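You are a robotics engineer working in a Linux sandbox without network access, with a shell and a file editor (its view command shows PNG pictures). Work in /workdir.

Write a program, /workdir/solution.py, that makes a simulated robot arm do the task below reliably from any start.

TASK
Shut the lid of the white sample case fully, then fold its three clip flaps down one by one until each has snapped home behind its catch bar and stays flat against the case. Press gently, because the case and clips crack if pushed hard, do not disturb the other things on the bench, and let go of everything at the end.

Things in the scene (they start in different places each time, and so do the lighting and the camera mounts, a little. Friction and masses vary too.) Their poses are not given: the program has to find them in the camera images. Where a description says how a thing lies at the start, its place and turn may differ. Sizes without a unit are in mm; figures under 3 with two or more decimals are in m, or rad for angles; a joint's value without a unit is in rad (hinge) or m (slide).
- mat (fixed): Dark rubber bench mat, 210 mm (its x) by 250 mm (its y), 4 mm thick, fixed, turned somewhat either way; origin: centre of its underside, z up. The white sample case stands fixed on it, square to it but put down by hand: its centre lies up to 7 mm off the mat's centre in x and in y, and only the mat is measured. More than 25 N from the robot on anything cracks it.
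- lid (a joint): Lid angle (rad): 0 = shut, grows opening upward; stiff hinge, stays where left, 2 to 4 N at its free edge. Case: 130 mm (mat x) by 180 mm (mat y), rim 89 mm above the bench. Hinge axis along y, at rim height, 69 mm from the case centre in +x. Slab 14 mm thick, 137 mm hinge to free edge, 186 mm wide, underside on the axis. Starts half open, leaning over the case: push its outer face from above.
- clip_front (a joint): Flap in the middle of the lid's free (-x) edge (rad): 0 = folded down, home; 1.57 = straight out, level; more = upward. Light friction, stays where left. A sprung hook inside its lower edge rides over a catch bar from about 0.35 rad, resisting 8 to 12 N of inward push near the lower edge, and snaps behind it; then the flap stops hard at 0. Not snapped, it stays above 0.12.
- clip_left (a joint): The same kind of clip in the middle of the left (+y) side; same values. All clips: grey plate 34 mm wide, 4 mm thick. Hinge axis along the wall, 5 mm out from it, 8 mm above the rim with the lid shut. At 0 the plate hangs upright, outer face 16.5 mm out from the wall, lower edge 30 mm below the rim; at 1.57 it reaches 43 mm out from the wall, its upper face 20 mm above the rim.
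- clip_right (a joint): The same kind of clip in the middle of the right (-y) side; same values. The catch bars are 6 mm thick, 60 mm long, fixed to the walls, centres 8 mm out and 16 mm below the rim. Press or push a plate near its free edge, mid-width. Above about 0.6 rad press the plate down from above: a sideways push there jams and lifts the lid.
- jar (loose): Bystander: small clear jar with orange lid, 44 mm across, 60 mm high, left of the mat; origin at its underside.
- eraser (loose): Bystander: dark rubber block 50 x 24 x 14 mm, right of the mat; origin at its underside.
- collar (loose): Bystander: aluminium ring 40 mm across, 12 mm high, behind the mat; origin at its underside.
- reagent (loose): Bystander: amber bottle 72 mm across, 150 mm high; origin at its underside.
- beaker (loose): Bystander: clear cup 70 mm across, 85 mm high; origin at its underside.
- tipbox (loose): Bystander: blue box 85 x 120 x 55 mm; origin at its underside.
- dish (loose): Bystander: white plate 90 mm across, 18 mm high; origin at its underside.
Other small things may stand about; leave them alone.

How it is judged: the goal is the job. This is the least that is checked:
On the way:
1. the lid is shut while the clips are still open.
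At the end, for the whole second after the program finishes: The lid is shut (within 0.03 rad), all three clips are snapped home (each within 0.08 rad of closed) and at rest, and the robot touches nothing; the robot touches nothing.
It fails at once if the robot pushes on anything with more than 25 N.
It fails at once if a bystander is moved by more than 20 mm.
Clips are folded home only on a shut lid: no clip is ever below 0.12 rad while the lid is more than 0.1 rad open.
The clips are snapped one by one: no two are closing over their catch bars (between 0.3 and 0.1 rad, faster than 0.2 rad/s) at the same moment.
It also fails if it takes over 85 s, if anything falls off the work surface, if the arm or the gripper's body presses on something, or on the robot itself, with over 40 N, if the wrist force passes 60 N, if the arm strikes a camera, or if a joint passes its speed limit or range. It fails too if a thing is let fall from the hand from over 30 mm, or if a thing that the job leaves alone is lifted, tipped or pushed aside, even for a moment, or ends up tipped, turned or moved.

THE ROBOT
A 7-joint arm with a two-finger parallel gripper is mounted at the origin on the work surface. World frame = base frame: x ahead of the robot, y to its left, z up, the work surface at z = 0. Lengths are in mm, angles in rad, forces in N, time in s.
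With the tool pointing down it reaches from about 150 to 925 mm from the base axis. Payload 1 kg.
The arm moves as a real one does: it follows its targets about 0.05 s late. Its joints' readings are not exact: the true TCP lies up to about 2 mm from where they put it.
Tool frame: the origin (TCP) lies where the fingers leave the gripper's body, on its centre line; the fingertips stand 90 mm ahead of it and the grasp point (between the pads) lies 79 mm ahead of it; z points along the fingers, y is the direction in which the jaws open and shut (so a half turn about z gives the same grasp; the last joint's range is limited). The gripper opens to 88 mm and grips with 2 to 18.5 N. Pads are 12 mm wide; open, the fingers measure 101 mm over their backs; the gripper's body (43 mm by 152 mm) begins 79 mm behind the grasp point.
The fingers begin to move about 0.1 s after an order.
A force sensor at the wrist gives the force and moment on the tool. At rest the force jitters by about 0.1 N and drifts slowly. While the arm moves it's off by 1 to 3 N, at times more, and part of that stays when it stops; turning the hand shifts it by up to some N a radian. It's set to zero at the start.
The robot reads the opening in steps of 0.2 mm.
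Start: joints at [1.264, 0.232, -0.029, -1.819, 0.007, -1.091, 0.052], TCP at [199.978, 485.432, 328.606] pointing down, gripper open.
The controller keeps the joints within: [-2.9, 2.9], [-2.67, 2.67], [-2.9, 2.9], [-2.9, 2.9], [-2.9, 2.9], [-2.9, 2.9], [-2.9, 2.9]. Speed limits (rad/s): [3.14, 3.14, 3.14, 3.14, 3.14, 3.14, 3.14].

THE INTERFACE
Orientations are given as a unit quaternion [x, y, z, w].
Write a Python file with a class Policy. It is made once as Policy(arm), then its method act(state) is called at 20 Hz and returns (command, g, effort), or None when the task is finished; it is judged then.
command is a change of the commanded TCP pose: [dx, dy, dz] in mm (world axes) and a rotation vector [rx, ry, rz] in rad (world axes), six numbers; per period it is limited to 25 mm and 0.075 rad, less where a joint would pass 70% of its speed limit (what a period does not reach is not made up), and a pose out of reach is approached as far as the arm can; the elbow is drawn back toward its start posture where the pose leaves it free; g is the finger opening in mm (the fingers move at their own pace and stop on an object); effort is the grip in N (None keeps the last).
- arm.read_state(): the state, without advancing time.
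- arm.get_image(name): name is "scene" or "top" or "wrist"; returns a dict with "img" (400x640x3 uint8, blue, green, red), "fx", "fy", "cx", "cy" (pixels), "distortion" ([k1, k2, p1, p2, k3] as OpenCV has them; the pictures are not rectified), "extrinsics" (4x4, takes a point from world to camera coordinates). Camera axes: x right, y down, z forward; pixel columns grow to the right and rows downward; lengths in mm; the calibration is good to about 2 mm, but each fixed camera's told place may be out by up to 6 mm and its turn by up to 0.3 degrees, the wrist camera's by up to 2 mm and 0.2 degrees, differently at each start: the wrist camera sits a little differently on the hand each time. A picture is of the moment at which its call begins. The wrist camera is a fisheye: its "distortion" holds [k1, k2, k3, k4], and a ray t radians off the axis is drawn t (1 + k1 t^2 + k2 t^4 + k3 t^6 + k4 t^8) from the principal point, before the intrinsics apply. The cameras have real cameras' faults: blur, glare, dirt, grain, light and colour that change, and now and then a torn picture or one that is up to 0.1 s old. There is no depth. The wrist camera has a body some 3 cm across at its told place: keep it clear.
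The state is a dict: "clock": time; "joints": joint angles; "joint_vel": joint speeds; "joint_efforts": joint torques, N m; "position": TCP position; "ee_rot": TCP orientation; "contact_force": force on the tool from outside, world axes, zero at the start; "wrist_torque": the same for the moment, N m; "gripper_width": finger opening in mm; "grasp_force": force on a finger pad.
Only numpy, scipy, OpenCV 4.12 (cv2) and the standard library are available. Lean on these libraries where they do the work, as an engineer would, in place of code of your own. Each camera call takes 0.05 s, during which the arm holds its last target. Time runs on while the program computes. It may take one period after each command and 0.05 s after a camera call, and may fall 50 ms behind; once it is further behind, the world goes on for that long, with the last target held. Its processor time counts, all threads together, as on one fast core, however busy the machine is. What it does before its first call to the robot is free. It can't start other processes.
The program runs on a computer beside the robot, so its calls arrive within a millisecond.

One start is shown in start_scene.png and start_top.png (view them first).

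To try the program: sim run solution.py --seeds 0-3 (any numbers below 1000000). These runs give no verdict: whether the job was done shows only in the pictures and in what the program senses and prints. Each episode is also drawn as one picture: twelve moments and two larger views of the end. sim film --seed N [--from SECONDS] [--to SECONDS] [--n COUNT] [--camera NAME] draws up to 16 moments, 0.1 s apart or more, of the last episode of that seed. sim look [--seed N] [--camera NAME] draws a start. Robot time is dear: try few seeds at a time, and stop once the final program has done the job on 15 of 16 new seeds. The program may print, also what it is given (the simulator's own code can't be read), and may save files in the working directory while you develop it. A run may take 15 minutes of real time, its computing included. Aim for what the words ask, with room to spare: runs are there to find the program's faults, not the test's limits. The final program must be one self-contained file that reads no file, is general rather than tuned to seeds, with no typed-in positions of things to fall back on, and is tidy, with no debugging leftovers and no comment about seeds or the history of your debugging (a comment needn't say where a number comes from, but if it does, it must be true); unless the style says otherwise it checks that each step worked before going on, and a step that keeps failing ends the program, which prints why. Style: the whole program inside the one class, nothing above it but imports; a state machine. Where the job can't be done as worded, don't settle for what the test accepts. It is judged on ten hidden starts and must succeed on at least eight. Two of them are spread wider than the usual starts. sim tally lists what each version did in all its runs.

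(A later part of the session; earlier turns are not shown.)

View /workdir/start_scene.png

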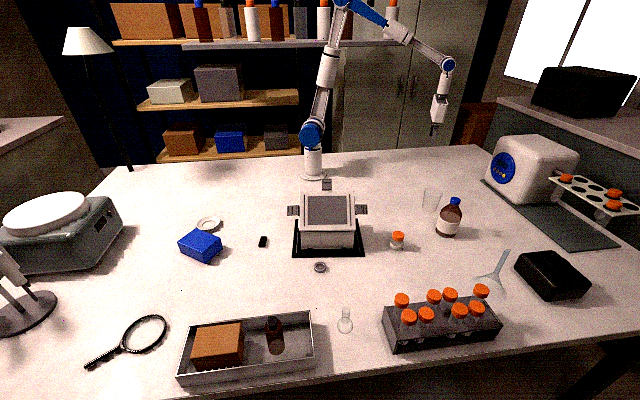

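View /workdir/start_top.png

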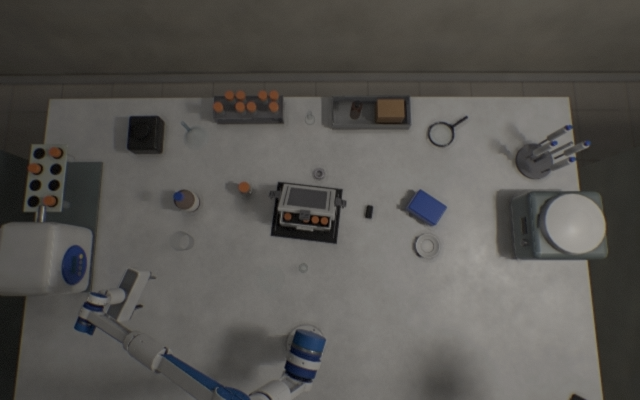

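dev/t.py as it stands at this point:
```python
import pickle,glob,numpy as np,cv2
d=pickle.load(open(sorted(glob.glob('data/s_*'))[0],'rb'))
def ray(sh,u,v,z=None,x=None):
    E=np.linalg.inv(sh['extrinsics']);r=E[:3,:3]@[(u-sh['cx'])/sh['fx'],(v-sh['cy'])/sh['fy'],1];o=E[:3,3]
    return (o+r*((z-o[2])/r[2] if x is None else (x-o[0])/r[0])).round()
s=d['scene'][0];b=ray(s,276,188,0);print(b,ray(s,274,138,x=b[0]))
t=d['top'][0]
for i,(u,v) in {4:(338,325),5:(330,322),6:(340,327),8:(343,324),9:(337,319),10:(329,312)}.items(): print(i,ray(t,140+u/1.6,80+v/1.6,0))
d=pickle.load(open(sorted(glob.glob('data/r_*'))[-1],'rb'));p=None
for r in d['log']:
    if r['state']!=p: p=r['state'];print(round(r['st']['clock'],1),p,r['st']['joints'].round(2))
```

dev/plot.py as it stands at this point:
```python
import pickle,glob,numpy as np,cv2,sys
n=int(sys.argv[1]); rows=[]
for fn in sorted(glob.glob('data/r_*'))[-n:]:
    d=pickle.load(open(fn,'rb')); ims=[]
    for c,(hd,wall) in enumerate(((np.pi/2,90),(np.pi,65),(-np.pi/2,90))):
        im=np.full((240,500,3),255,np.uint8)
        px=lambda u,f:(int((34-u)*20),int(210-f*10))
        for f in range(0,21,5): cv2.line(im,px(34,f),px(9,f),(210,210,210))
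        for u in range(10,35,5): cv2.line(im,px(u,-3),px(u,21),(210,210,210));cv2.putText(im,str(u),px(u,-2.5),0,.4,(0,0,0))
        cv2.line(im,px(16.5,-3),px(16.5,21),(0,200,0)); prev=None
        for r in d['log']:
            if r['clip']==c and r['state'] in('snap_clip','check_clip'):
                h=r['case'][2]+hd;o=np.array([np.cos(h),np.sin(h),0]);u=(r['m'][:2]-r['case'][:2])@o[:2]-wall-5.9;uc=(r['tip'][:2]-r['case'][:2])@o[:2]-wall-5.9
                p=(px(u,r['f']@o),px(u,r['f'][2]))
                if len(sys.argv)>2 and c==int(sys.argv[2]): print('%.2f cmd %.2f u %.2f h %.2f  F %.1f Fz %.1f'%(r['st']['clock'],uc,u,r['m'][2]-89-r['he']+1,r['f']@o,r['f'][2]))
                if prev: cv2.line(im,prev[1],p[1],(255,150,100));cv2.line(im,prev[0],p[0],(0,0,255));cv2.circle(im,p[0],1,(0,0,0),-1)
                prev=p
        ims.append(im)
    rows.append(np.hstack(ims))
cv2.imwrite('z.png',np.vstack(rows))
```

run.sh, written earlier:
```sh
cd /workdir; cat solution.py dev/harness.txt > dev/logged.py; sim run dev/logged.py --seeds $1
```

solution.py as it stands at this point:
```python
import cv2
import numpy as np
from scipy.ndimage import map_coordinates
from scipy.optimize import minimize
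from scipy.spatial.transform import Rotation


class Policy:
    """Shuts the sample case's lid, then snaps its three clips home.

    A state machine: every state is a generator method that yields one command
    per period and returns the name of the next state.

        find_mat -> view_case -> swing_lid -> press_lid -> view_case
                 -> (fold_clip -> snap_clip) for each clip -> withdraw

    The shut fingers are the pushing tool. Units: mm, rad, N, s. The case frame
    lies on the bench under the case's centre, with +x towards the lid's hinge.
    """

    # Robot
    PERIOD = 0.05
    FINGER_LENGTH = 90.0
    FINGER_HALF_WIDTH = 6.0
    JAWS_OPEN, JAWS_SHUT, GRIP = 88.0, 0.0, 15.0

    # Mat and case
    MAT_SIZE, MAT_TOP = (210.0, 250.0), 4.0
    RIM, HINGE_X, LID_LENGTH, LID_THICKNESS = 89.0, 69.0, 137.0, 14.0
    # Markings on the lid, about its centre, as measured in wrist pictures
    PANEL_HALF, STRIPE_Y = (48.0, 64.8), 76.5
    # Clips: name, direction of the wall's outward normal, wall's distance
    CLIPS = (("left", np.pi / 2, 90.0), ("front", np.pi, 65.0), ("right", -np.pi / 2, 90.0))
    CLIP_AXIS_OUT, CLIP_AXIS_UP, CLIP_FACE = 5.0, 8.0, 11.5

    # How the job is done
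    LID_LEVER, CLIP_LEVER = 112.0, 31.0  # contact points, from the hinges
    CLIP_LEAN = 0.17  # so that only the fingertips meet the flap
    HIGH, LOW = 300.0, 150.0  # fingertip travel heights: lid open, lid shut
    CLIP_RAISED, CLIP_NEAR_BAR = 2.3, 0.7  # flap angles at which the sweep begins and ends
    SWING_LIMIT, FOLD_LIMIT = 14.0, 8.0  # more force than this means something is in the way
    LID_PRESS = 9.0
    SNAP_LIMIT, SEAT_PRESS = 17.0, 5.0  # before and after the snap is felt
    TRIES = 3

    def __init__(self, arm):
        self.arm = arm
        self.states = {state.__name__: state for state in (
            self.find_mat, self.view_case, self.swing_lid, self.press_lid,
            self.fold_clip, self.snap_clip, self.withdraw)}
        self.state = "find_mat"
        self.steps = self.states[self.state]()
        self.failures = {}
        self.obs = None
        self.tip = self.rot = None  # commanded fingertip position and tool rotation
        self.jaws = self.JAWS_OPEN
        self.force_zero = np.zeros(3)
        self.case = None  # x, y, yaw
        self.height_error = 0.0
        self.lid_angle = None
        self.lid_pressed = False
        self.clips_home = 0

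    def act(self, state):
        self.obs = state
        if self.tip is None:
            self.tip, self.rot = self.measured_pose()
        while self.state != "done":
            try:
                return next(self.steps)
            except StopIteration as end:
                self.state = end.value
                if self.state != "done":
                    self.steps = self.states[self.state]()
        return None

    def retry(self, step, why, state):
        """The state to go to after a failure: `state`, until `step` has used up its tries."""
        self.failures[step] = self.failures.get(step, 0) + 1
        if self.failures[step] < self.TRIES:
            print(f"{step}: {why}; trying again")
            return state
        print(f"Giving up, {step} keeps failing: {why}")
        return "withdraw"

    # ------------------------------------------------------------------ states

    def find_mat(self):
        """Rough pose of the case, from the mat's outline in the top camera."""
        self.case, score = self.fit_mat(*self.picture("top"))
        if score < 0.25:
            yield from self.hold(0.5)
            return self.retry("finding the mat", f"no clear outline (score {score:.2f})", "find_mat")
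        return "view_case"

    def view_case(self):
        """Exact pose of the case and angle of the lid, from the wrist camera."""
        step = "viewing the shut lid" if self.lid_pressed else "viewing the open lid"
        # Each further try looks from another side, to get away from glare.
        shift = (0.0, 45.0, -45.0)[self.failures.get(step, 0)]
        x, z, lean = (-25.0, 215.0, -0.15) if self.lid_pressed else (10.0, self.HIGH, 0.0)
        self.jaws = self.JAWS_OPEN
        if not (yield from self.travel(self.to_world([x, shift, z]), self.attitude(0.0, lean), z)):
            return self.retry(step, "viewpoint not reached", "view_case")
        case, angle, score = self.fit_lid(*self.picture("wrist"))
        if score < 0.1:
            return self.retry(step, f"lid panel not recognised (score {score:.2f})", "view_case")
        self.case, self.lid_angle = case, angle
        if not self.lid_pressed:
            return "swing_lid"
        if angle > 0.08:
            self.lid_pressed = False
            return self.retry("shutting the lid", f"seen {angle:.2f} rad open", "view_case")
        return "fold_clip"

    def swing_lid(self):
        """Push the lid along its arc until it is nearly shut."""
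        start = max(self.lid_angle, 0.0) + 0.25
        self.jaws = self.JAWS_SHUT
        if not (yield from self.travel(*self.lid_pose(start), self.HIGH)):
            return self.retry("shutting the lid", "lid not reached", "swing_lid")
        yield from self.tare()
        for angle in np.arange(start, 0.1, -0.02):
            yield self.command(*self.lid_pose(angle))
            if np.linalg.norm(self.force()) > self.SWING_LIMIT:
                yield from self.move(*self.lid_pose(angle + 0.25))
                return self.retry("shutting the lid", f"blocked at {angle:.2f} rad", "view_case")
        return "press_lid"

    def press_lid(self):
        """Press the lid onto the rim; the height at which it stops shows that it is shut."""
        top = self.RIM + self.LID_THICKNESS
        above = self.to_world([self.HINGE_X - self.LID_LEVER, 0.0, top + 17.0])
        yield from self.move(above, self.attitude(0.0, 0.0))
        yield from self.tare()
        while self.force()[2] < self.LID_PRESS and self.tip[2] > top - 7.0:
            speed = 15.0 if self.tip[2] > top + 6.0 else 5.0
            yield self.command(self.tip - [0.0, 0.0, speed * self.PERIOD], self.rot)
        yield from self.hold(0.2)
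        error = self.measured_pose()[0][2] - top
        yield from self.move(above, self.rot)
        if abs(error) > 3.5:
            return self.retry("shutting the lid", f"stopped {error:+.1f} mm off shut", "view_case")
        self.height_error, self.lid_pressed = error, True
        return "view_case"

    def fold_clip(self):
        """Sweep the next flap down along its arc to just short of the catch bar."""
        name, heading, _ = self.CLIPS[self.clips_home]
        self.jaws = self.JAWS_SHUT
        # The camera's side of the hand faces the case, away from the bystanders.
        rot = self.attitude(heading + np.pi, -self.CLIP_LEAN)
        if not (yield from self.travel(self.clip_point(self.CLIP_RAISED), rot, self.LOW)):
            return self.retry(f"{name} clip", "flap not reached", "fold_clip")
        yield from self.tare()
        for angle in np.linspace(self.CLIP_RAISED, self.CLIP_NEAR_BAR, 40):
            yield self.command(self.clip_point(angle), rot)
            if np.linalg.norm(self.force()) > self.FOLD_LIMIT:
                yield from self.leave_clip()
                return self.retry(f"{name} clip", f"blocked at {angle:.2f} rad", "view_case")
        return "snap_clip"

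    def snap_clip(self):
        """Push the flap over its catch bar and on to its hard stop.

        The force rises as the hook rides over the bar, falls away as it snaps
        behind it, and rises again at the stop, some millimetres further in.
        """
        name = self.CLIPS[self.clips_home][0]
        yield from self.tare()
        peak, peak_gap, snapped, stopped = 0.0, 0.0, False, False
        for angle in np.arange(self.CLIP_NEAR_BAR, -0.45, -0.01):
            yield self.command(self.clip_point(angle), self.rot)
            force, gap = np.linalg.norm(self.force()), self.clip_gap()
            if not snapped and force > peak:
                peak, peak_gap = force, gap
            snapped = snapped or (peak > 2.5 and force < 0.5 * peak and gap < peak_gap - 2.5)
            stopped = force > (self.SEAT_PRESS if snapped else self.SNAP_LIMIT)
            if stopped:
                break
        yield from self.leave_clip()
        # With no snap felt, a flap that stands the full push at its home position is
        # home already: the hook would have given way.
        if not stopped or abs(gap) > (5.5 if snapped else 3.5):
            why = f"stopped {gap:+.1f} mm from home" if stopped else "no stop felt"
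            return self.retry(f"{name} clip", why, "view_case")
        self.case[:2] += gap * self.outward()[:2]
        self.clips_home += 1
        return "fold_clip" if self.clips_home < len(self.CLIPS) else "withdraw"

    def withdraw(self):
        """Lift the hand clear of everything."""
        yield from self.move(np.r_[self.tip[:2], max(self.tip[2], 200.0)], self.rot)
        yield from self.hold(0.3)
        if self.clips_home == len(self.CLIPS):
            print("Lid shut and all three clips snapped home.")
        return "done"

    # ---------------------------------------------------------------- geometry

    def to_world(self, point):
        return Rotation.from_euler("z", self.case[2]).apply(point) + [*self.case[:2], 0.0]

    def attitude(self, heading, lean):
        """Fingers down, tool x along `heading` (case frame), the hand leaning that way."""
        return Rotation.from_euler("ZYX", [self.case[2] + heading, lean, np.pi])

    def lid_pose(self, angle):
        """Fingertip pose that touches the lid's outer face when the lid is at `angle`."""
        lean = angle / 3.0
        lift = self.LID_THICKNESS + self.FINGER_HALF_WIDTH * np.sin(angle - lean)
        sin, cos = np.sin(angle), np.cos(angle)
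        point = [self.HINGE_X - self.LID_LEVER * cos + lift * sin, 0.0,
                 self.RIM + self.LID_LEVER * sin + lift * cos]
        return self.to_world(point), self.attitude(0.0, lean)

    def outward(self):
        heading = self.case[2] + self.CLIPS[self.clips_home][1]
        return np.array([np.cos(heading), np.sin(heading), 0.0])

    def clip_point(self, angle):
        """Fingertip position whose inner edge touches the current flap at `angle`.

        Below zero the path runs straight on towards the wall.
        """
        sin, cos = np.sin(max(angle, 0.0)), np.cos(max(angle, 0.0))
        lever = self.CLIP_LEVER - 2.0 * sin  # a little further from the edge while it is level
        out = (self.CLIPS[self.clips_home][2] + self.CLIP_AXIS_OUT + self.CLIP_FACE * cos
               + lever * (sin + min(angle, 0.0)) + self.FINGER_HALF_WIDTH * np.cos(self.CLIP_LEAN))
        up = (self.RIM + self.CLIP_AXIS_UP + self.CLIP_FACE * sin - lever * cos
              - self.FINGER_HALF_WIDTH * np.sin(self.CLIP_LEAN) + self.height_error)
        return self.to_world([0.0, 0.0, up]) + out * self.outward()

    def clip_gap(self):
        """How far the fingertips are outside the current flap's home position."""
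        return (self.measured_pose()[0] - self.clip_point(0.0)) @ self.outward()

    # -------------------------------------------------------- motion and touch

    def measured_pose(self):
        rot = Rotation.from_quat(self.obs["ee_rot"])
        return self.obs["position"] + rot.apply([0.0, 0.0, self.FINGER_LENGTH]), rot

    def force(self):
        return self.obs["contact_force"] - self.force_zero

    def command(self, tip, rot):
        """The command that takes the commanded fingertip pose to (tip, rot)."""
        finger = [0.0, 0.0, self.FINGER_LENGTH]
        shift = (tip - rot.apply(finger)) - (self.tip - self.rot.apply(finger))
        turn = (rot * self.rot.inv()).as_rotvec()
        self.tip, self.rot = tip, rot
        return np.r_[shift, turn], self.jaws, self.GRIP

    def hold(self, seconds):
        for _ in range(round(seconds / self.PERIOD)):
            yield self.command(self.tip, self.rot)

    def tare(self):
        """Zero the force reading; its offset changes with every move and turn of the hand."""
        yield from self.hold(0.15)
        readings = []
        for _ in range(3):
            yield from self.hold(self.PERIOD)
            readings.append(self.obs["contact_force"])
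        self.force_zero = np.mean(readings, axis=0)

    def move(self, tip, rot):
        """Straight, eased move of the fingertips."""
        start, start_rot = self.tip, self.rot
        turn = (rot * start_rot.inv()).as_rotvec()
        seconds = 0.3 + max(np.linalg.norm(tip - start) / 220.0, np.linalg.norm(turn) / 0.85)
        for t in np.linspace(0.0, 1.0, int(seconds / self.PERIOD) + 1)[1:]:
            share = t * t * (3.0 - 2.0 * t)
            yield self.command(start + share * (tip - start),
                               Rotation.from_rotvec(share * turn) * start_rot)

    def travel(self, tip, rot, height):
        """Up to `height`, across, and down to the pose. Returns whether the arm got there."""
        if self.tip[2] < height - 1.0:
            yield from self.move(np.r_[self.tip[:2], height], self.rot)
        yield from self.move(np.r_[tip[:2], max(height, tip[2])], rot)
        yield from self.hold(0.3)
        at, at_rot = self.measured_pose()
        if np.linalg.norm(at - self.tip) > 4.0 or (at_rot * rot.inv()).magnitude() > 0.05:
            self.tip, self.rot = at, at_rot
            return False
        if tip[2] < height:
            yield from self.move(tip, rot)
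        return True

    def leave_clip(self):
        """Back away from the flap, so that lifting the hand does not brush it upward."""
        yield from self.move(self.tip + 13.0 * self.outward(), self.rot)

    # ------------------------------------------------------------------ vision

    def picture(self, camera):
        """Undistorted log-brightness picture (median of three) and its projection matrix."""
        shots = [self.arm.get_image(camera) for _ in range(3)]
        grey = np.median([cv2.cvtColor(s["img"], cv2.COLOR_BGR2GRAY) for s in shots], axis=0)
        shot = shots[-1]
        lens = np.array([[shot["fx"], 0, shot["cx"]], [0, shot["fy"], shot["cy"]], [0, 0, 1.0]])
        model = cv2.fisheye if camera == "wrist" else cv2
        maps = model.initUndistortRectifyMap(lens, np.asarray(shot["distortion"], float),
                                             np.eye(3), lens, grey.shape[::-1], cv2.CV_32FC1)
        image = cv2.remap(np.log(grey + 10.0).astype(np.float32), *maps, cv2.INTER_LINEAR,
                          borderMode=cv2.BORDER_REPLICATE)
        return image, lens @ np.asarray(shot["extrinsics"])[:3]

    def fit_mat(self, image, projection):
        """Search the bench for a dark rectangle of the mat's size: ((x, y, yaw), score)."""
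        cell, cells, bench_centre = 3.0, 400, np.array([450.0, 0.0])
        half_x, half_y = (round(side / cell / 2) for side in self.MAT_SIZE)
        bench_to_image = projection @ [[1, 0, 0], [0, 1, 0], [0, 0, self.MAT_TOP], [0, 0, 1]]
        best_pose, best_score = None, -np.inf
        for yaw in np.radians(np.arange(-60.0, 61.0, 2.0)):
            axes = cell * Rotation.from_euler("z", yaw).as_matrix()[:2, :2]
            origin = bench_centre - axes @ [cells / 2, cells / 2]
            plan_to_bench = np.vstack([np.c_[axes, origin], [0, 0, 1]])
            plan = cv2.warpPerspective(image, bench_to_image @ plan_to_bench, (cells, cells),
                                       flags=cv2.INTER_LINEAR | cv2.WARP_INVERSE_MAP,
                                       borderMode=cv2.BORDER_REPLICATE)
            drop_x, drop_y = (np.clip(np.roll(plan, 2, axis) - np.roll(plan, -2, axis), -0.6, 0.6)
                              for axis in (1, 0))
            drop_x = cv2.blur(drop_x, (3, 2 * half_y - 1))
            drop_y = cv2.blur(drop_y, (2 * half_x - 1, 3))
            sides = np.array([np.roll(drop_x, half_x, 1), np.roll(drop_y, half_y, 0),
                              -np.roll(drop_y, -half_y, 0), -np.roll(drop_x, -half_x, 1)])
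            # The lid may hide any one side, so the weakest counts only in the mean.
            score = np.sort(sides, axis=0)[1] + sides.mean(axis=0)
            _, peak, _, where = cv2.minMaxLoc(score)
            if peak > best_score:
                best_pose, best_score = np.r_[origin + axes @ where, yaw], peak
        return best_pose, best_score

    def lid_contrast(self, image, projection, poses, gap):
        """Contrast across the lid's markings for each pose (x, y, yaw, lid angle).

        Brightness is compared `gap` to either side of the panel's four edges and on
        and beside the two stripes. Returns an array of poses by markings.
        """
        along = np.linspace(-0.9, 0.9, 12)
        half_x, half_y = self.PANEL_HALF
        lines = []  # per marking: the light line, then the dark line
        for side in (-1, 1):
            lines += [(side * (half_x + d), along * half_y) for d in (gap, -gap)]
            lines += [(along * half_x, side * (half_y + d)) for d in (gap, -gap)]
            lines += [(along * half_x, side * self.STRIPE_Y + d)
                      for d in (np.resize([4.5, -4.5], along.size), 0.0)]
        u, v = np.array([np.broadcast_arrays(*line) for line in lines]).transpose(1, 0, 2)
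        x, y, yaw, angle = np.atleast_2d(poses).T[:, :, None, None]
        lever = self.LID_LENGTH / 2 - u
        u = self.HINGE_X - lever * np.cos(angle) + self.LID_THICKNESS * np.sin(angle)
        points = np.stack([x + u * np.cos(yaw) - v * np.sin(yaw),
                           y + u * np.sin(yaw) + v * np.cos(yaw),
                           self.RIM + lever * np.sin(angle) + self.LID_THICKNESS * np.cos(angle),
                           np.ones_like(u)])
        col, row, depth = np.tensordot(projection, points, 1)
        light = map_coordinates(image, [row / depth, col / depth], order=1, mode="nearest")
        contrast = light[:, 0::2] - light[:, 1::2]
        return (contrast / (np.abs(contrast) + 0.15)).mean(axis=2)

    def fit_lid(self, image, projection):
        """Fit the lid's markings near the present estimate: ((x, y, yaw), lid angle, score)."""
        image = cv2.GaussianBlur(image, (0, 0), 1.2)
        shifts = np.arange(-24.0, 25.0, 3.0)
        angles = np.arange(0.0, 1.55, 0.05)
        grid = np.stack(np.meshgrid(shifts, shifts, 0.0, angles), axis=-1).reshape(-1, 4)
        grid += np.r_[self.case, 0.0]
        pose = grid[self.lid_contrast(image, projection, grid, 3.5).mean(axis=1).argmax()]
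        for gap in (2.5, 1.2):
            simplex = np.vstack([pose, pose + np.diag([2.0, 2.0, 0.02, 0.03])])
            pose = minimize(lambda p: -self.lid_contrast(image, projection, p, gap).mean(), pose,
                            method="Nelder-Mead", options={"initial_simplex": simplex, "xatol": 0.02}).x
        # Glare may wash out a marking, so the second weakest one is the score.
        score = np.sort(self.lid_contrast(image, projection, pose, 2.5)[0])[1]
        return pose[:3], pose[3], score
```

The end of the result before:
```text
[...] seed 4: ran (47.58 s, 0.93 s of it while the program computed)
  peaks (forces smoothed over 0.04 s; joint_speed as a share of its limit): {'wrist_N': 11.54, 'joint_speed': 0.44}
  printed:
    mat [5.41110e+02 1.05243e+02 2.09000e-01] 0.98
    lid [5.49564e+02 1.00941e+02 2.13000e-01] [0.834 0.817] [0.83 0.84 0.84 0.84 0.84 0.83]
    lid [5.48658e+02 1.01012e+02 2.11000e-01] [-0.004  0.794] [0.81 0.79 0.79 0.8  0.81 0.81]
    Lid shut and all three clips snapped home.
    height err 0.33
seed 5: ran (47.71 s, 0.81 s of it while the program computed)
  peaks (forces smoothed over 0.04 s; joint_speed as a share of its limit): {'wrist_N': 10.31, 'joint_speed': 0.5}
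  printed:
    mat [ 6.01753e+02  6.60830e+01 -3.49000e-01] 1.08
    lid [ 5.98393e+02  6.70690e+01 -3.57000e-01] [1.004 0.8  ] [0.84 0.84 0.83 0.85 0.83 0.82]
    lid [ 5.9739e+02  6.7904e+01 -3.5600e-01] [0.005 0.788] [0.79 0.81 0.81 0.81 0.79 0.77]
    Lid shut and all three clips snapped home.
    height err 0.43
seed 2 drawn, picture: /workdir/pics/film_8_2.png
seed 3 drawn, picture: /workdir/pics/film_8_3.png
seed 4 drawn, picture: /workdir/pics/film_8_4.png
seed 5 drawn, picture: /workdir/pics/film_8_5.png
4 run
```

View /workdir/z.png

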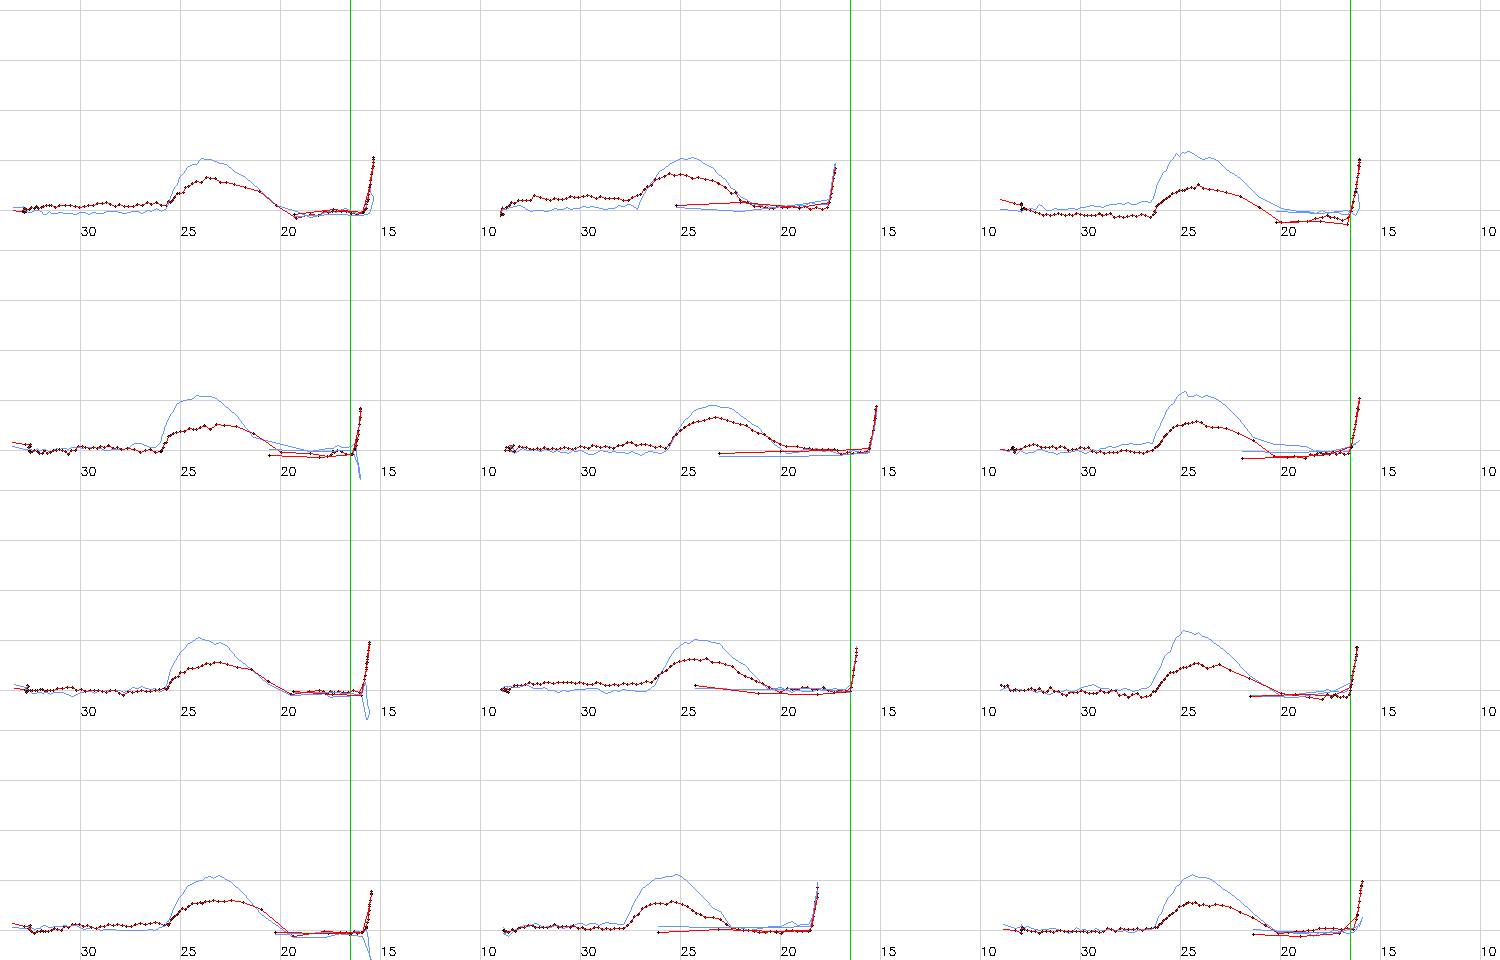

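```bash
cd /workdir; cat > dev/stats.py <<'E'
import pickle,glob,numpy as np,sys
for fn in sorted(glob.glob('data/r_*'))[-int(sys.argv[1]):]:
    L=pickle.load(open(fn,'rb'))['log'];out=[];i=0
    while i<len(L):
        j=i
        while j<len(L) and L[j]['state']==L[i]['state']: j+=1
        s=L[i]['state'];seg=L[i:j]
        z=[k for k in range(1,len(seg)) if np.abs((seg[k]['st']['contact_force']-seg[k]['f'])-(seg[k-1]['st']['contact_force']-seg[k-1]['f'])).max()>1e-6]
        if z: out.append('%s %.1f'%(s[:5],max(np.linalg.norm(r['f']) for r in seg[z[-1]:])))
        i=j
    J=np.array([r['st']['joints'] for r in L]);print(' | '.join(out),np.abs(J).max(0).round(1))
E
python3 dev/stats.py 4
for s in $(seq 100 129); do sim look --seed $s --camera top; done | sed 's/picture: //' > dev/looks.txt
cat > dev/t.py <<'E'
import sys;sys.path.insert(0,'.')
from solution import *
import glob,pickle
sh=dict(pickle.load(open(sorted(glob.glob('data/s_*'))[0],'rb'))['top'][0])
class A:
    def get_image(s,n): return sh
P=Policy(A());I=[]
for fn in open('dev/looks.txt').read().split():
    sh['img']=im=cv2.imread(fn);g,M=P.picture('top');P.case,sc=P.fit_mat(g,M)
    c=np.array([P.to_world(p) for p in [[105,125,4],[105,-125,4],[-105,-125,4],[-105,125,4]]]);u=np.c_[c,np.ones(4)]@M.T;u=(u[:,:2]/u[:,2:]).round().astype(np.int32)
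    cv2.fillPoly(g,[((u-u.mean(0))*1.3+u.mean(0)).astype(np.int32)],float(np.median(g[120:300,200:420])))
    print(P.case.round(2),round(sc,2),'without mat',round(P.fit_mat(g,M)[1],2))
    cv2.polylines(im,[u],True,(0,255,0));I.append(im[100:310,160:430])
cv2.imwrite('z.png',np.vstack([np.hstack(I[i:i+6]) for i in range(0,30,6)]))
E
python3 dev/t.py
```

View /workdir/z.png

View /workdir/pics/film_8_5.png

```text
swing 2.2 | press 11.7 | fold_ 1.2 | snap_ 6.3 | fold_ 1.1 | snap_ 6.2 | fold_ 1.3 | snap_ 6.3 [1.3 0.6 0.3 2.2 0.2 1.7 2. ]
swing 2.1 | press 12.4 | fold_ 1.1 | snap_ 6.0 | fold_ 1.0 | snap_ 5.7 | fold_ 1.0 | snap_ 6.6 [1.3 0.6 0.4 2.3 0.3 1.6 2.4]
swing 2.4 | press 12.5 | fold_ 1.0 | snap_ 5.8 | fold_ 1.1 | snap_ 6.3 | fold_ 1.0 | snap_ 6.4 [1.3 0.5 0.4 2.3 0.2 1.6 2.2]
swing 4.2 | press 10.8 | fold_ 1.1 | snap_ 6.3 | fold_ 0.9 | snap_ 6.3 | fold_ 1.1 | snap_ 6.3 [1.3 0.7 0.4 2.1 0.3 1.8 2.4]
[ 6.1663e+02  6.6610e+01 -5.2000e-01] 0.7 without mat 0.53
[6.0575e+02 6.9750e+01 2.4000e-01] 0.93 without mat 0.58
[5.1915e+02 4.5070e+01 2.4000e-01] 0.98 without mat 0.5
[ 5.4591e+02 -1.1177e+02 -2.8000e-01] 0.96 without mat 0.38
[ 6.0816e+02  1.6320e+01 -4.5000e-01] 0.93 without mat 0.6
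[ 5.5483e+02  1.6120e+01 -3.5000e-01] 0.98 without mat 0.34
[ 5.8664e+02 -1.0472e+02  7.0000e-02] 0.92 without mat 0.46
[ 5.8991e+02 -1.7720e+01 -1.0000e-01] 1.02 without mat 0.49
[ 5.6747e+02 -8.3400e+01 -7.0000e-02] 0.86 without mat 0.43
[ 5.9003e+02  1.7724e+02 -1.4000e-01] 0.7 without mat 0.58
[5.6283e+02 8.0690e+01 2.4000e-01] 0.98 without mat 0.58
[ 5.6462e+02 -3.8090e+01 -7.0000e-02] 0.93 without mat 0.6
[ 5.1540e+02  1.2592e+02 -2.4000e-01] 1.05 without mat 0.39
[ 5.5663e+02 -6.0430e+01 -1.4000e-01] 1.04 without mat 0.52
[ 5.2447e+02 -6.9440e+01  3.0000e-02] 1.0 without mat 0.43
[ 6.0059e+02 -3.3570e+01  2.4000e-01] 0.56 without mat 0.37
[6.3141e+02 1.1032e+02 1.4000e-01] 0.9 without mat 0.48
[ 5.9716e+02  4.5190e+01 -2.8000e-01] 0.95 without mat 0.56
[ 5.1326e+02  1.3220e+01 -1.7000e-01] 1.08 without mat 0.55
[ 5.397e+02  9.841e+01 -4.900e-01] 0.98 without mat 0.55
[ 6.4356e+02  4.1270e+01 -3.0000e-02] 1.02 without mat 0.48
[4.734e+02 8.331e+01 3.100e-01] 0.99 without mat 0.32
[ 6.0297e+02 -1.5182e+02 -1.0000e-01] 0.96 without mat 0.49
[ 477.59 -184.55   -0.49] 0.7 without mat 0.5
[ 6.3873e+02 -1.8050e+01 -1.7000e-01] 0.87 without mat 0.47
[ 5.8176e+02 -1.0396e+02 -2.4000e-01] 0.96 without mat 0.43
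[6.3268e+02 1.2074e+02 4.2000e-01] 1.04 without mat 0.42
[ 5.0888e+02 -1.4930e+01  1.0000e-01] 0.91 without mat 0.37
[5.1969e+02 3.6660e+01 1.7000e-01] 1.09 without mat 0.64
[ 4.9754e+02 -7.6950e+01  4.5000e-01] 0.97 without mat 0.59
```

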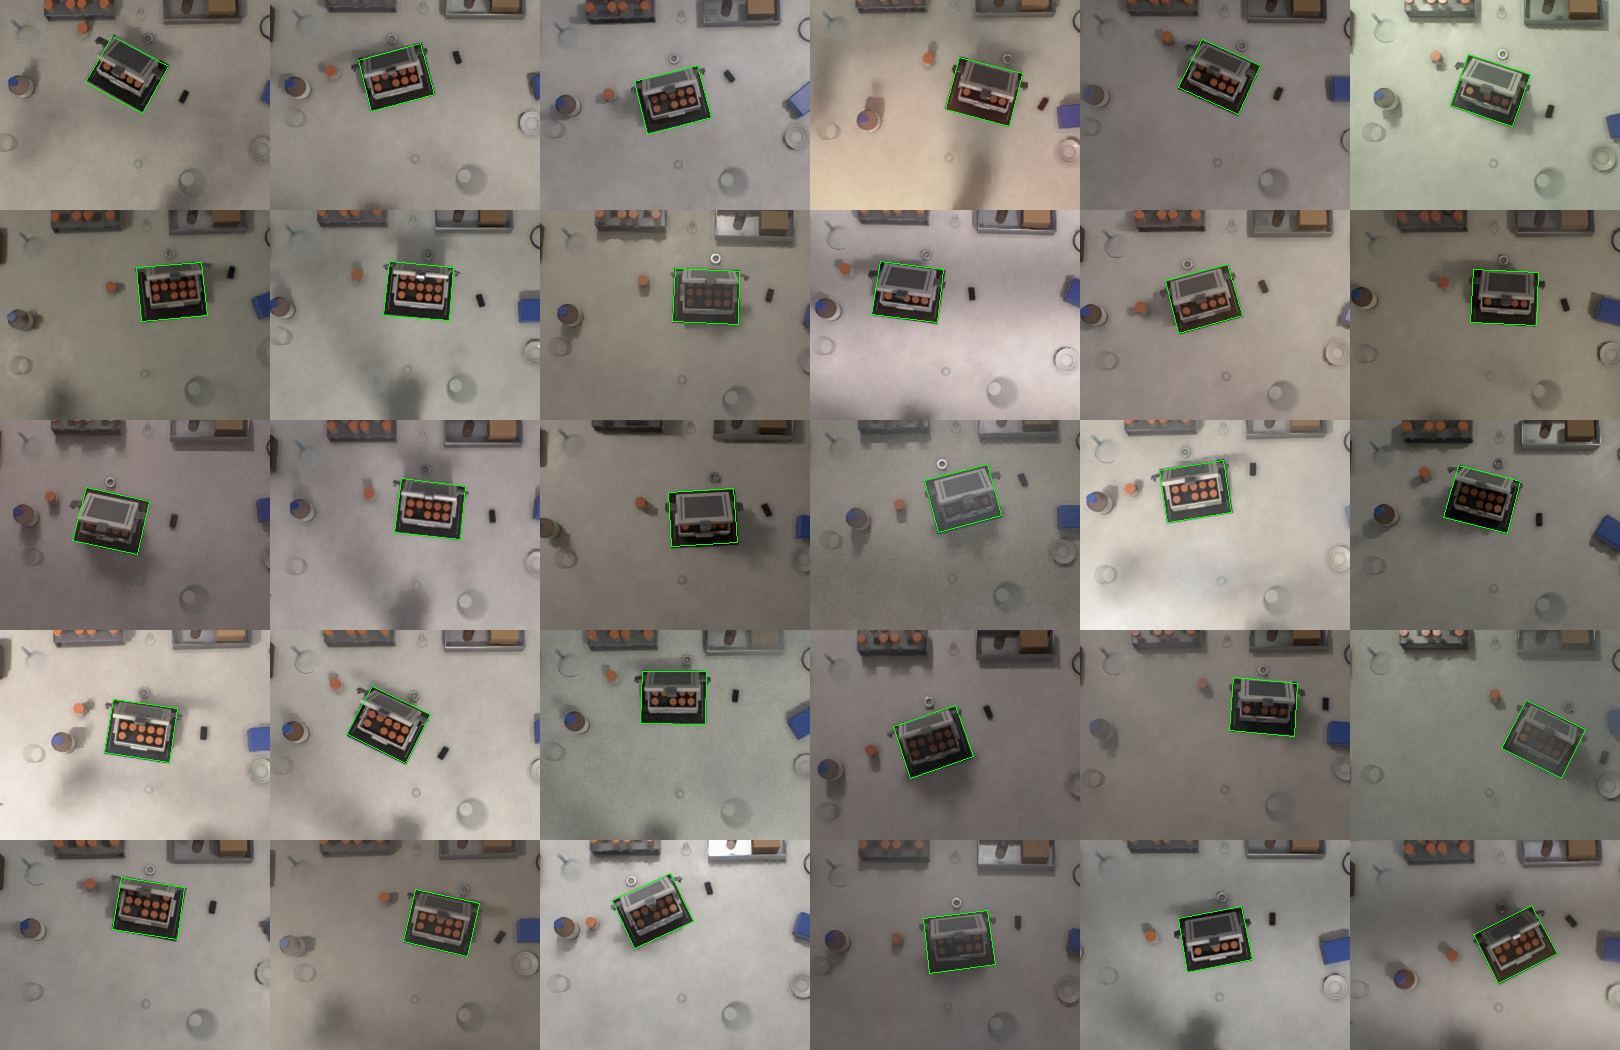

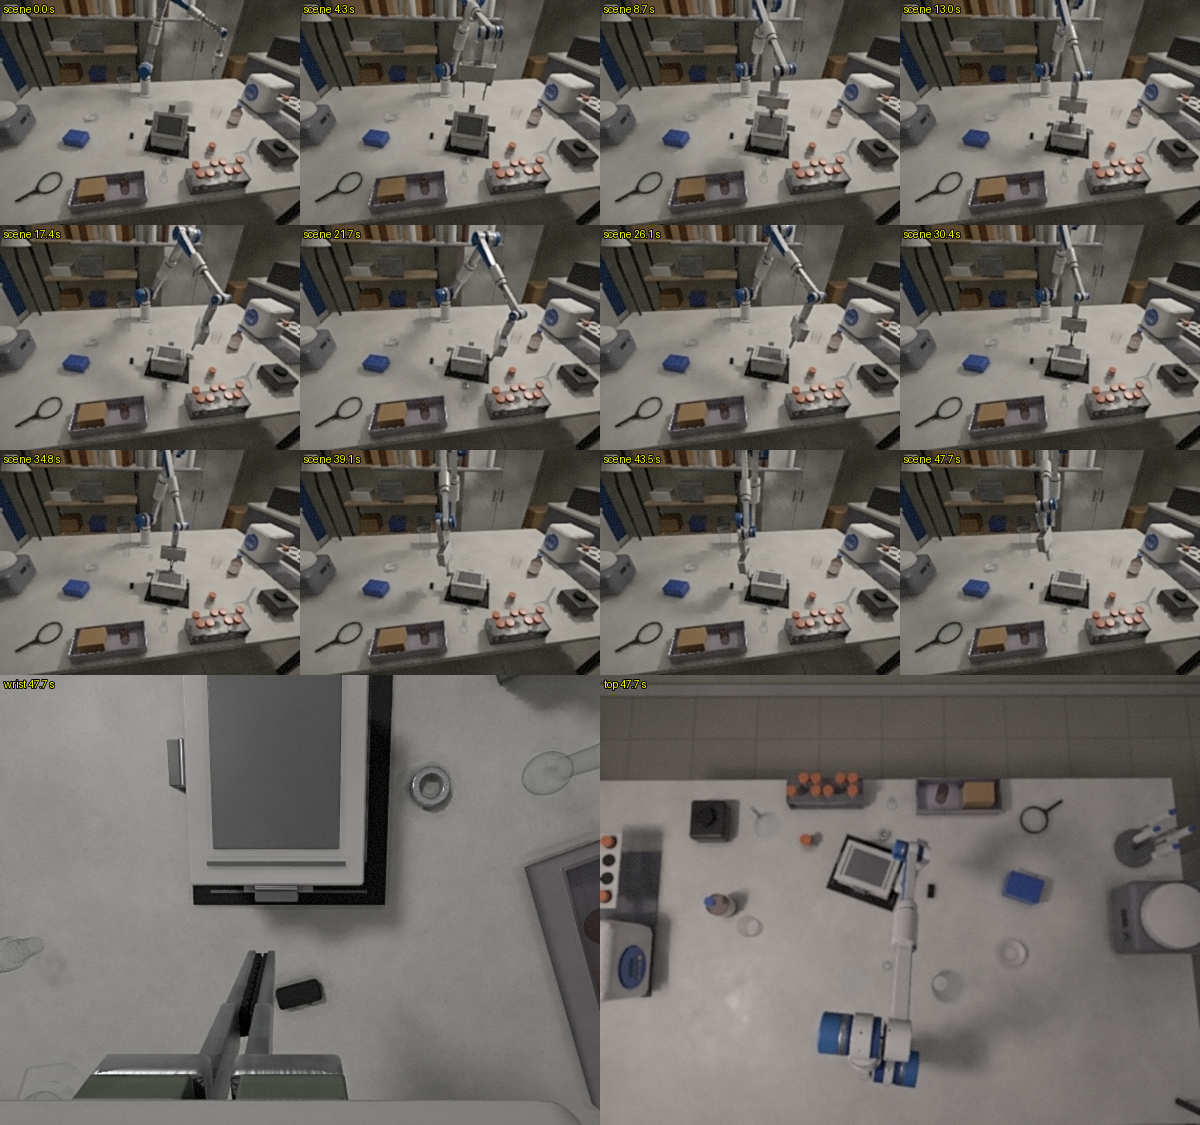

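```bash
cd /workdir; cat > dev/t2.py <<'E'
import pickle,glob,numpy as np
for fn in sorted(glob.glob('data/r_*'))[-4:]:
    L=pickle.load(open(fn,'rb'))['log'];J=np.array([r['st']['joints'] for r in L]);print(L[-1]['case'].round(2))
    for k in (J[:,6].argmax(),J[:,6].argmin()):
        r=L[k];print('  ',r['state'],r['clip'],J[k].round(2),r['m'].round(),'bearing',np.arctan2(r['m'][1],r['m'][0]).round(2))
E
python3 dev/t2.py
cat > dev/t.py <<'E'
import sys;sys.path.insert(0,'.')
import glob,pickle,numpy as np,cv2
src=open('solution.py').read()
sh=dict(pickle.load(open(sorted(glob.glob('data/s_*'))[0],'rb'))['top'][0])
class A:
    def get_image(s,n): return sh
V={'base':[], 'clip.3':[('-0.6, 0.6','-0.3, 0.3')],'clip.2':[('-0.6, 0.6','-0.2, 0.2')],
'clip.2min':[('-0.6, 0.6','-0.2, 0.2'),('np.sort(sides, axis=0)[1]','sides[:3].min(axis=0)')],
'clip.3min':[('-0.6, 0.6','-0.3, 0.3'),('np.sort(sides, axis=0)[1]','sides[:3].min(axis=0)')]}
name=sys.argv[1];s=src
for a,b in V[name]: s=s.replace(a,b)
ns={};exec(s,ns);P=ns['Policy'](A());R=[]
for fn in open('dev/looks.txt').read().split()+['pics/look_%d.png'%i for i in range(4,13)]:
    sh['img']=im=cv2.imread(fn);g,M=P.picture('top');P.case,sc=P.fit_mat(g,M)
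    c=np.array([P.to_world(p) for p in [[105,125,4],[105,-125,4],[-105,-125,4],[-105,125,4]]]);u=np.c_[c,np.ones(4)]@M.T;u=(u[:,:2]/u[:,2:]).round().astype(np.int32)
    m=np.zeros(g.shape,np.uint8);cv2.fillPoly(m,[((u-u.mean(0))*1.3+u.mean(0)).astype(np.int32)],1)
    g=cv2.inpaint(g*40,m,3,cv2.INPAINT_NS)/40
    f=P.fit_mat(g,M);R.append([*P.case,sc,f[1],*f[0]])
R=np.array(R);np.save('dev/%s.npy'%name,R);k=(R[:,3]/R[:,4]).argsort()[:3]
np.set_printoptions(suppress=True,precision=2);print(name,'true min',R[:,3].min().round(2),'false max',R[:,4].max().round(2),'\n',R[k])
E
for v in base clip.3 clip.2min clip.3min; do python3 dev/t.py $v & done; wait
```

```text
[5.4808e+02 1.0015e+02 2.1000e-01]
   fold_clip 1 [ 0.6   0.54 -0.09 -1.86 -0.16 -0.81  1.99] [523. 216.  67.] bearing 0.39
   withdraw 3 [-0.12  0.53  0.09 -1.83  0.17 -0.84 -1.95] [573. -17.  66.] bearing -0.03
[ 5.2834e+02 -2.8860e+01 -5.0000e-01]
   fold_clip 1 [ 0.28  0.59 -0.05 -1.75 -0.12 -0.93  2.39] [586.  77.  67.] bearing 0.13
   fold_clip 2 [-0.36  0.35  0.02 -2.07  0.25 -0.71 -1.59] [ 465. -144.   85.] bearing -0.3
[ 5.2188e+02 -5.0030e+01 -2.3000e-01]
   fold_clip 1 [ 0.32  0.53 -0.09 -1.87 -0.15 -0.83  2.16] [549.  66.  67.] bearing 0.12
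   fold_clip 2 [-0.43  0.42  0.05 -1.95  0.2  -0.8  -1.86] [ 491. -179.   85.] bearing -0.35
[ 5.9571e+02  6.8060e+01 -3.6000e-01]
   fold_clip 1 [ 0.39  0.7  -0.02 -1.55 -0.13 -1.02  2.38] [639. 181.  67.] bearing 0.28
   withdraw 3 [-0.17  0.47  0.08 -1.93  0.2  -0.71 -1.48] [553. -45.  67.] bearing -0.08
clip.2min true min 0.24 false max 0.22 
 [[ 617.9    64.89   -0.56    0.26    0.22  914.85 -284.15   -0.1 ]
 [ 594.22  178.67   -0.17    0.24    0.18  913.59 -296.08   -0.1 ]
 [ 609.48   19.01   -0.45    0.26    0.2   916.26 -299.38   -0.1 ]]
clip.3min true min 0.35 false max 0.29 
 [[ 619.23   65.11   -0.52    0.38    0.29  914.85 -284.15   -0.1 ]
 [ 593.    176.82   -0.14    0.35    0.25  913.59 -296.08   -0.1 ]
 [ 609.48   19.01   -0.45    0.39    0.27  922.39 -297.68   -0.07]]
base true min 0.56 false max 0.65 
 [[ 590.03  177.24   -0.14    0.7     0.58  914.85 -284.15   -0.1 ]
 [ 616.63   66.61   -0.52    0.7     0.53  942.   -207.      0.  ]
 [ 477.59 -184.55   -0.49    0.7     0.5  1082.61  252.4    -0.38]]
clip.3 true min 0.41 false max 0.4 
 [[ 593.7   175.72   -0.17    0.43    0.4   914.85 -284.15   -0.1 ]
 [ 615.13   64.01   -0.52    0.41    0.34  917.04 -263.26   -0.1 ]
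 [ 626.85  -59.55   -0.24    0.49    0.4   927.2  -228.85   -0.07]]
```

```bash
cd /workdir; cat > dev/edit.py <<'E'
s=open('solution.py').read()
def rep(a,b):
    global s
    assert s.count(a)==1,a
    s=s.replace(a,b)
rep('''    JAWS_OPEN, JAWS_SHUT, GRIP = 88.0, 0.0, 15.0
''','''    JAWS_OPEN, JAWS_SHUT, GRIP = 88.0, 0.0, 15.0
    WORK_REACH = 800.0  # the job can't be done on a case much further from the base
    MAX_TWIST = 2.3  # of the hand against the arm, well inside the last joint's range
''')
rep("LID_PRESS = 9.0","LID_PRESS = 8.0")
rep('''        name, heading, _ = self.CLIPS[self.clips_home]
        self.jaws = self.JAWS_SHUT
        # The camera's side of the hand faces the case, away from the bystanders.
        rot = self.attitude(heading + np.pi, -self.CLIP_LEAN)
''','''        name, rot = self.CLIPS[self.clips_home][0], self.clip_attitude()
        self.jaws = self.JAWS_SHUT
''')
rep('''    def clip_point(self''','''    def clip_attitude(self):
        """Hand leaning away from the wall, its camera over the case if the last joint allows."""
        heading = self.CLIPS[self.clips_home][1]
        from_base = self.clip_point(0.0)[:2]
        twist = np.arccos(-self.outward()[:2] @ from_base / np.linalg.norm(from_base))
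        if twist < self.MAX_TWIST:
            return self.attitude(heading + np.pi, -self.CLIP_LEAN)
        return self.attitude(heading, self.CLIP_LEAN)

    def clip_point(self''')
rep('''        cell, cells, bench_centre = 3.0, 400, np.array([450.0, 0.0])
''','''        cell, cells = 3.0, 400
        search_centre = np.array([self.WORK_REACH / 2 + 50.0, 0.0])
''')
rep("origin = bench_centre","origin = search_centre")
rep("-0.6, 0.6","-0.4, 0.4")
rep('''            # The lid may hide any one side, so the weakest counts only in the mean.
            score = np.sort(sides, axis=0)[1] + sides.mean(axis=0)
            _, peak, _, where = cv2.minMaxLoc(score)
''','''            # The lid may hide the last side, the one behind the hinge.
            score = sides[:3].min(axis=0) + sides.mean(axis=0)
            base = tuple(np.linalg.solve(axes, -origin).round().astype(int).tolist())
            in_reach = cv2.circle(np.zeros(plan.shape, np.uint8), base,
                                  round(self.WORK_REACH / cell), 1, cv2.FILLED)
            _, peak, _, where = cv2.minMaxLoc(score, in_reach)
''')
rep("if score < 0.25:","if score < 0.2:")
open('solution.py','w').write(s)
E
python3 dev/edit.py; cp dev/base.npy dev/old.npy; python3 dev/t.py base; python3 -c "
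import numpy as np;print(np.abs(np.load('dev/base.npy')-np.load('dev/old.npy'))[:,:3].max(0))"; sh dev/run.sh 119;  sh dev/run.sh 129; python3 dev/stats.py 2; python3 dev/plot.py 2
```

View /workdir/z.png

```text
base true min 0.47 false max 0.29 
 [[ 619.23   65.11   -0.52    0.49    0.26 -273.56  186.86    0.42]
 [ 609.48   19.01   -0.45    0.52    0.25 -266.18  262.54    0.31]
 [ 593.    176.82   -0.14    0.47    0.22 -102.    471.      0.  ]]
[5.82177436 2.88378509 0.03490659]
seed 119: ran (47.94 s, 0.44 s of it while the program computed)
  peaks (forces smoothed over 0.04 s; joint_speed as a share of its limit): {'wrist_N': 10.26, 'joint_speed': 0.55}
  printed:
    mat [ 5.29304e+02  1.21536e+02 -4.54000e-01] 0.66
    lid [ 5.26712e+02  1.05363e+02 -4.47000e-01] [1.054 0.736] [0.75 0.78 0.77 0.78 0.79 0.78]
    lid [ 5.25213e+02  1.06849e+02 -4.52000e-01] [0.019 0.766] [0.78 0.77 0.74 0.79 0.79 0.79]
    Lid shut and all three clips snapped home.
    height err 0.34
seed 119 drawn, picture: /workdir/pics/film_9_119.png
1 run
seed 129: ran (47.41 s, 0.41 s of it while the program computed)
  peaks (forces smoothed over 0.04 s; joint_speed as a share of its limit): {'wrist_N': 11.49, 'joint_speed': 0.55}
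  printed:
    mat [ 5.05764e+02 -5.95850e+01  4.54000e-01] 0.69
    lid [ 5.0939e+02 -5.5090e+01  4.5100e-01] [0.988 0.772] [0.81 0.8  0.8  0.8  0.8  0.78]
    lid [ 5.08539e+02 -5.55180e+01  4.49000e-01] [0.008 0.778] [0.78 0.78 0.79 0.8  0.8  0.8 ]
    Lid shut and all three clips snapped home.
    height err 0.26
seed 129 drawn, picture: /workdir/pics/film_10_129.png
1 run
swing 3.1 | press 10.4 | fold_ 1.2 | snap_ 6.4 | fold_ 0.7 | snap_ 6.2 | fold_ 0.9 | snap_ 6.2 [1.3 0.6 0.4 2.2 0.3 1.7 1.4]
swing 3.0 | press 11.5 | fold_ 1.0 | snap_ 6.1 | fold_ 1.3 | snap_ 5.9 | fold_ 1.1 | snap_ 7.2 [1.3 0.6 0.4 2.3 0.2 1.6 2.4]
```

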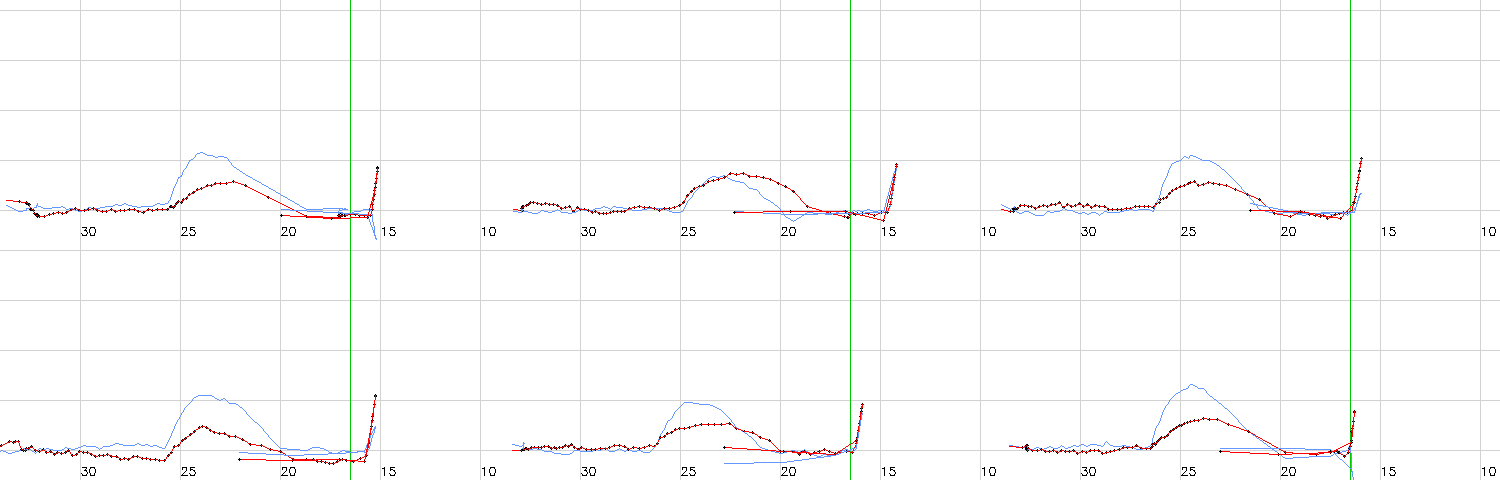

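```bash
cd /workdir; sed -i 's/np.arange(-24.0, 25.0, 3.0)/np.arange(-30.0, 31.0, 3.0)/; s/if score < 0.1:/if score < 0.2:/' solution.py
cat solution.py dev/harness.txt > dev/fault.py; cat >> dev/fault.py <<'E'
B2=Policy
class Policy(B2):
    n=0
    def fit_lid(s,*a):
        c,an,sc=super().fit_lid(*a); s.n+=1
        if s.n in (1,3): sc=0
        if s.n==4: c=c+np.r_[-7*np.sin(c[2]),7*np.cos(c[2]),0]
        return c,an,sc
E
sim run dev/fault.py --seeds 123; python3 dev/stats.py 1; python3 dev/plot.py 1
cat > dev/t3.py <<'E'
import sys;sys.path.insert(0,'.')
from solution import *
import pickle,glob
P=Policy(None)
for fn in sorted(glob.glob('data/r_*'))[1:6]:
    a,case,pr,r=pickle.load(open(fn,'rb'))['fits'][0];o=[]
    for d in ([28,28,.05],[-28,28,-.05],[-28,-28,.05],[28,-28,-.05],[0,200,0],[0,-200,0]):
        P.case=r[0]+d;q=P.fit_lid(*a);o.append((round(float(np.abs(q[0]-r[0])[:2].max()),1),round(float(q[2]),2)))
    print(o)
E
python3 dev/t3.py
```

View /workdir/z.png

```text
seed 123: ran (64.67 s, 1.22 s of it while the program computed)
  peaks (forces smoothed over 0.04 s; joint_speed as a share of its limit): {'wrist_N': 17.5, 'joint_speed': 0.48}
  printed:
    mat [ 4.82762e+02 -1.92883e+02 -4.54000e-01] 0.63
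    lid [ 4.77961e+02 -1.92646e+02 -4.61000e-01] [0.971 0.761] [0.76 0.77 0.78 0.79 0.78 0.76]
    viewing the open lid: lid panel not recognised (score 0.00); trying again
    lid [ 4.77945e+02 -1.92666e+02 -4.62000e-01] [0.974 0.766] [0.77 0.78 0.79 0.8  0.79 0.76]
    lid [ 4.76186e+02 -1.91345e+02 -4.62000e-01] [0.017 0.731] [0.73 0.75 0.76 0.74 0.74 0.71]
    viewing the shut lid: lid panel not recognised (score 0.00); trying again
    lid [ 4.76601e+02 -1.91151e+02 -4.63000e-01] [0.019 0.737] [0.74 0.76 0.77 0.76 0.76 0.73]
    left clip: stopped +14.1 mm from home; trying again
    lid [ 4.7682e+02 -1.9118e+02 -4.6200e-01] [0.019 0.75 ] [0.75 0.76 0.77 0.76 0.76 0.72]
    Lid shut and all three clips snapped home.
    height err 0.28
seed 123 drawn, picture: /workdir/pics/film_11_123.png
1 run
swing 2.4 | press 10.8 | fold_ 0.7 | snap_ 17.0 | fold_ 1.2 | snap_ 6.2 | fold_ 0.9 | snap_ 5.7 | fold_ 0.9 | snap_ 6.4 [1.3 0.6 0.5 2.3 0.2 1.7 2.1]
[(0.0, 0.82), (0.0, 0.82), (0.0, 0.82), (0.0, 0.82), (221.4, 0.0), (213.6, 0.0)]
[(0.0, 0.72), (0.0, 0.72), (0.0, 0.72), (0.0, 0.72), (225.9, -0.0), (161.0, 0.08)]
[(0.0, 0.78), (0.0, 0.78), (0.0, 0.78), (0.0, 0.78), (152.0, -0.01), (166.4, 0.06)]
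[(0.0, 0.8), (0.0, 0.8), (0.0, 0.8), (0.0, 0.8), (181.2, 0.0), (170.1, 0.02)]
[(0.0, 0.74), (0.0, 0.74), (0.0, 0.74), (0.0, 0.74), (173.4, 0.11), (168.6, 0.0)]
```

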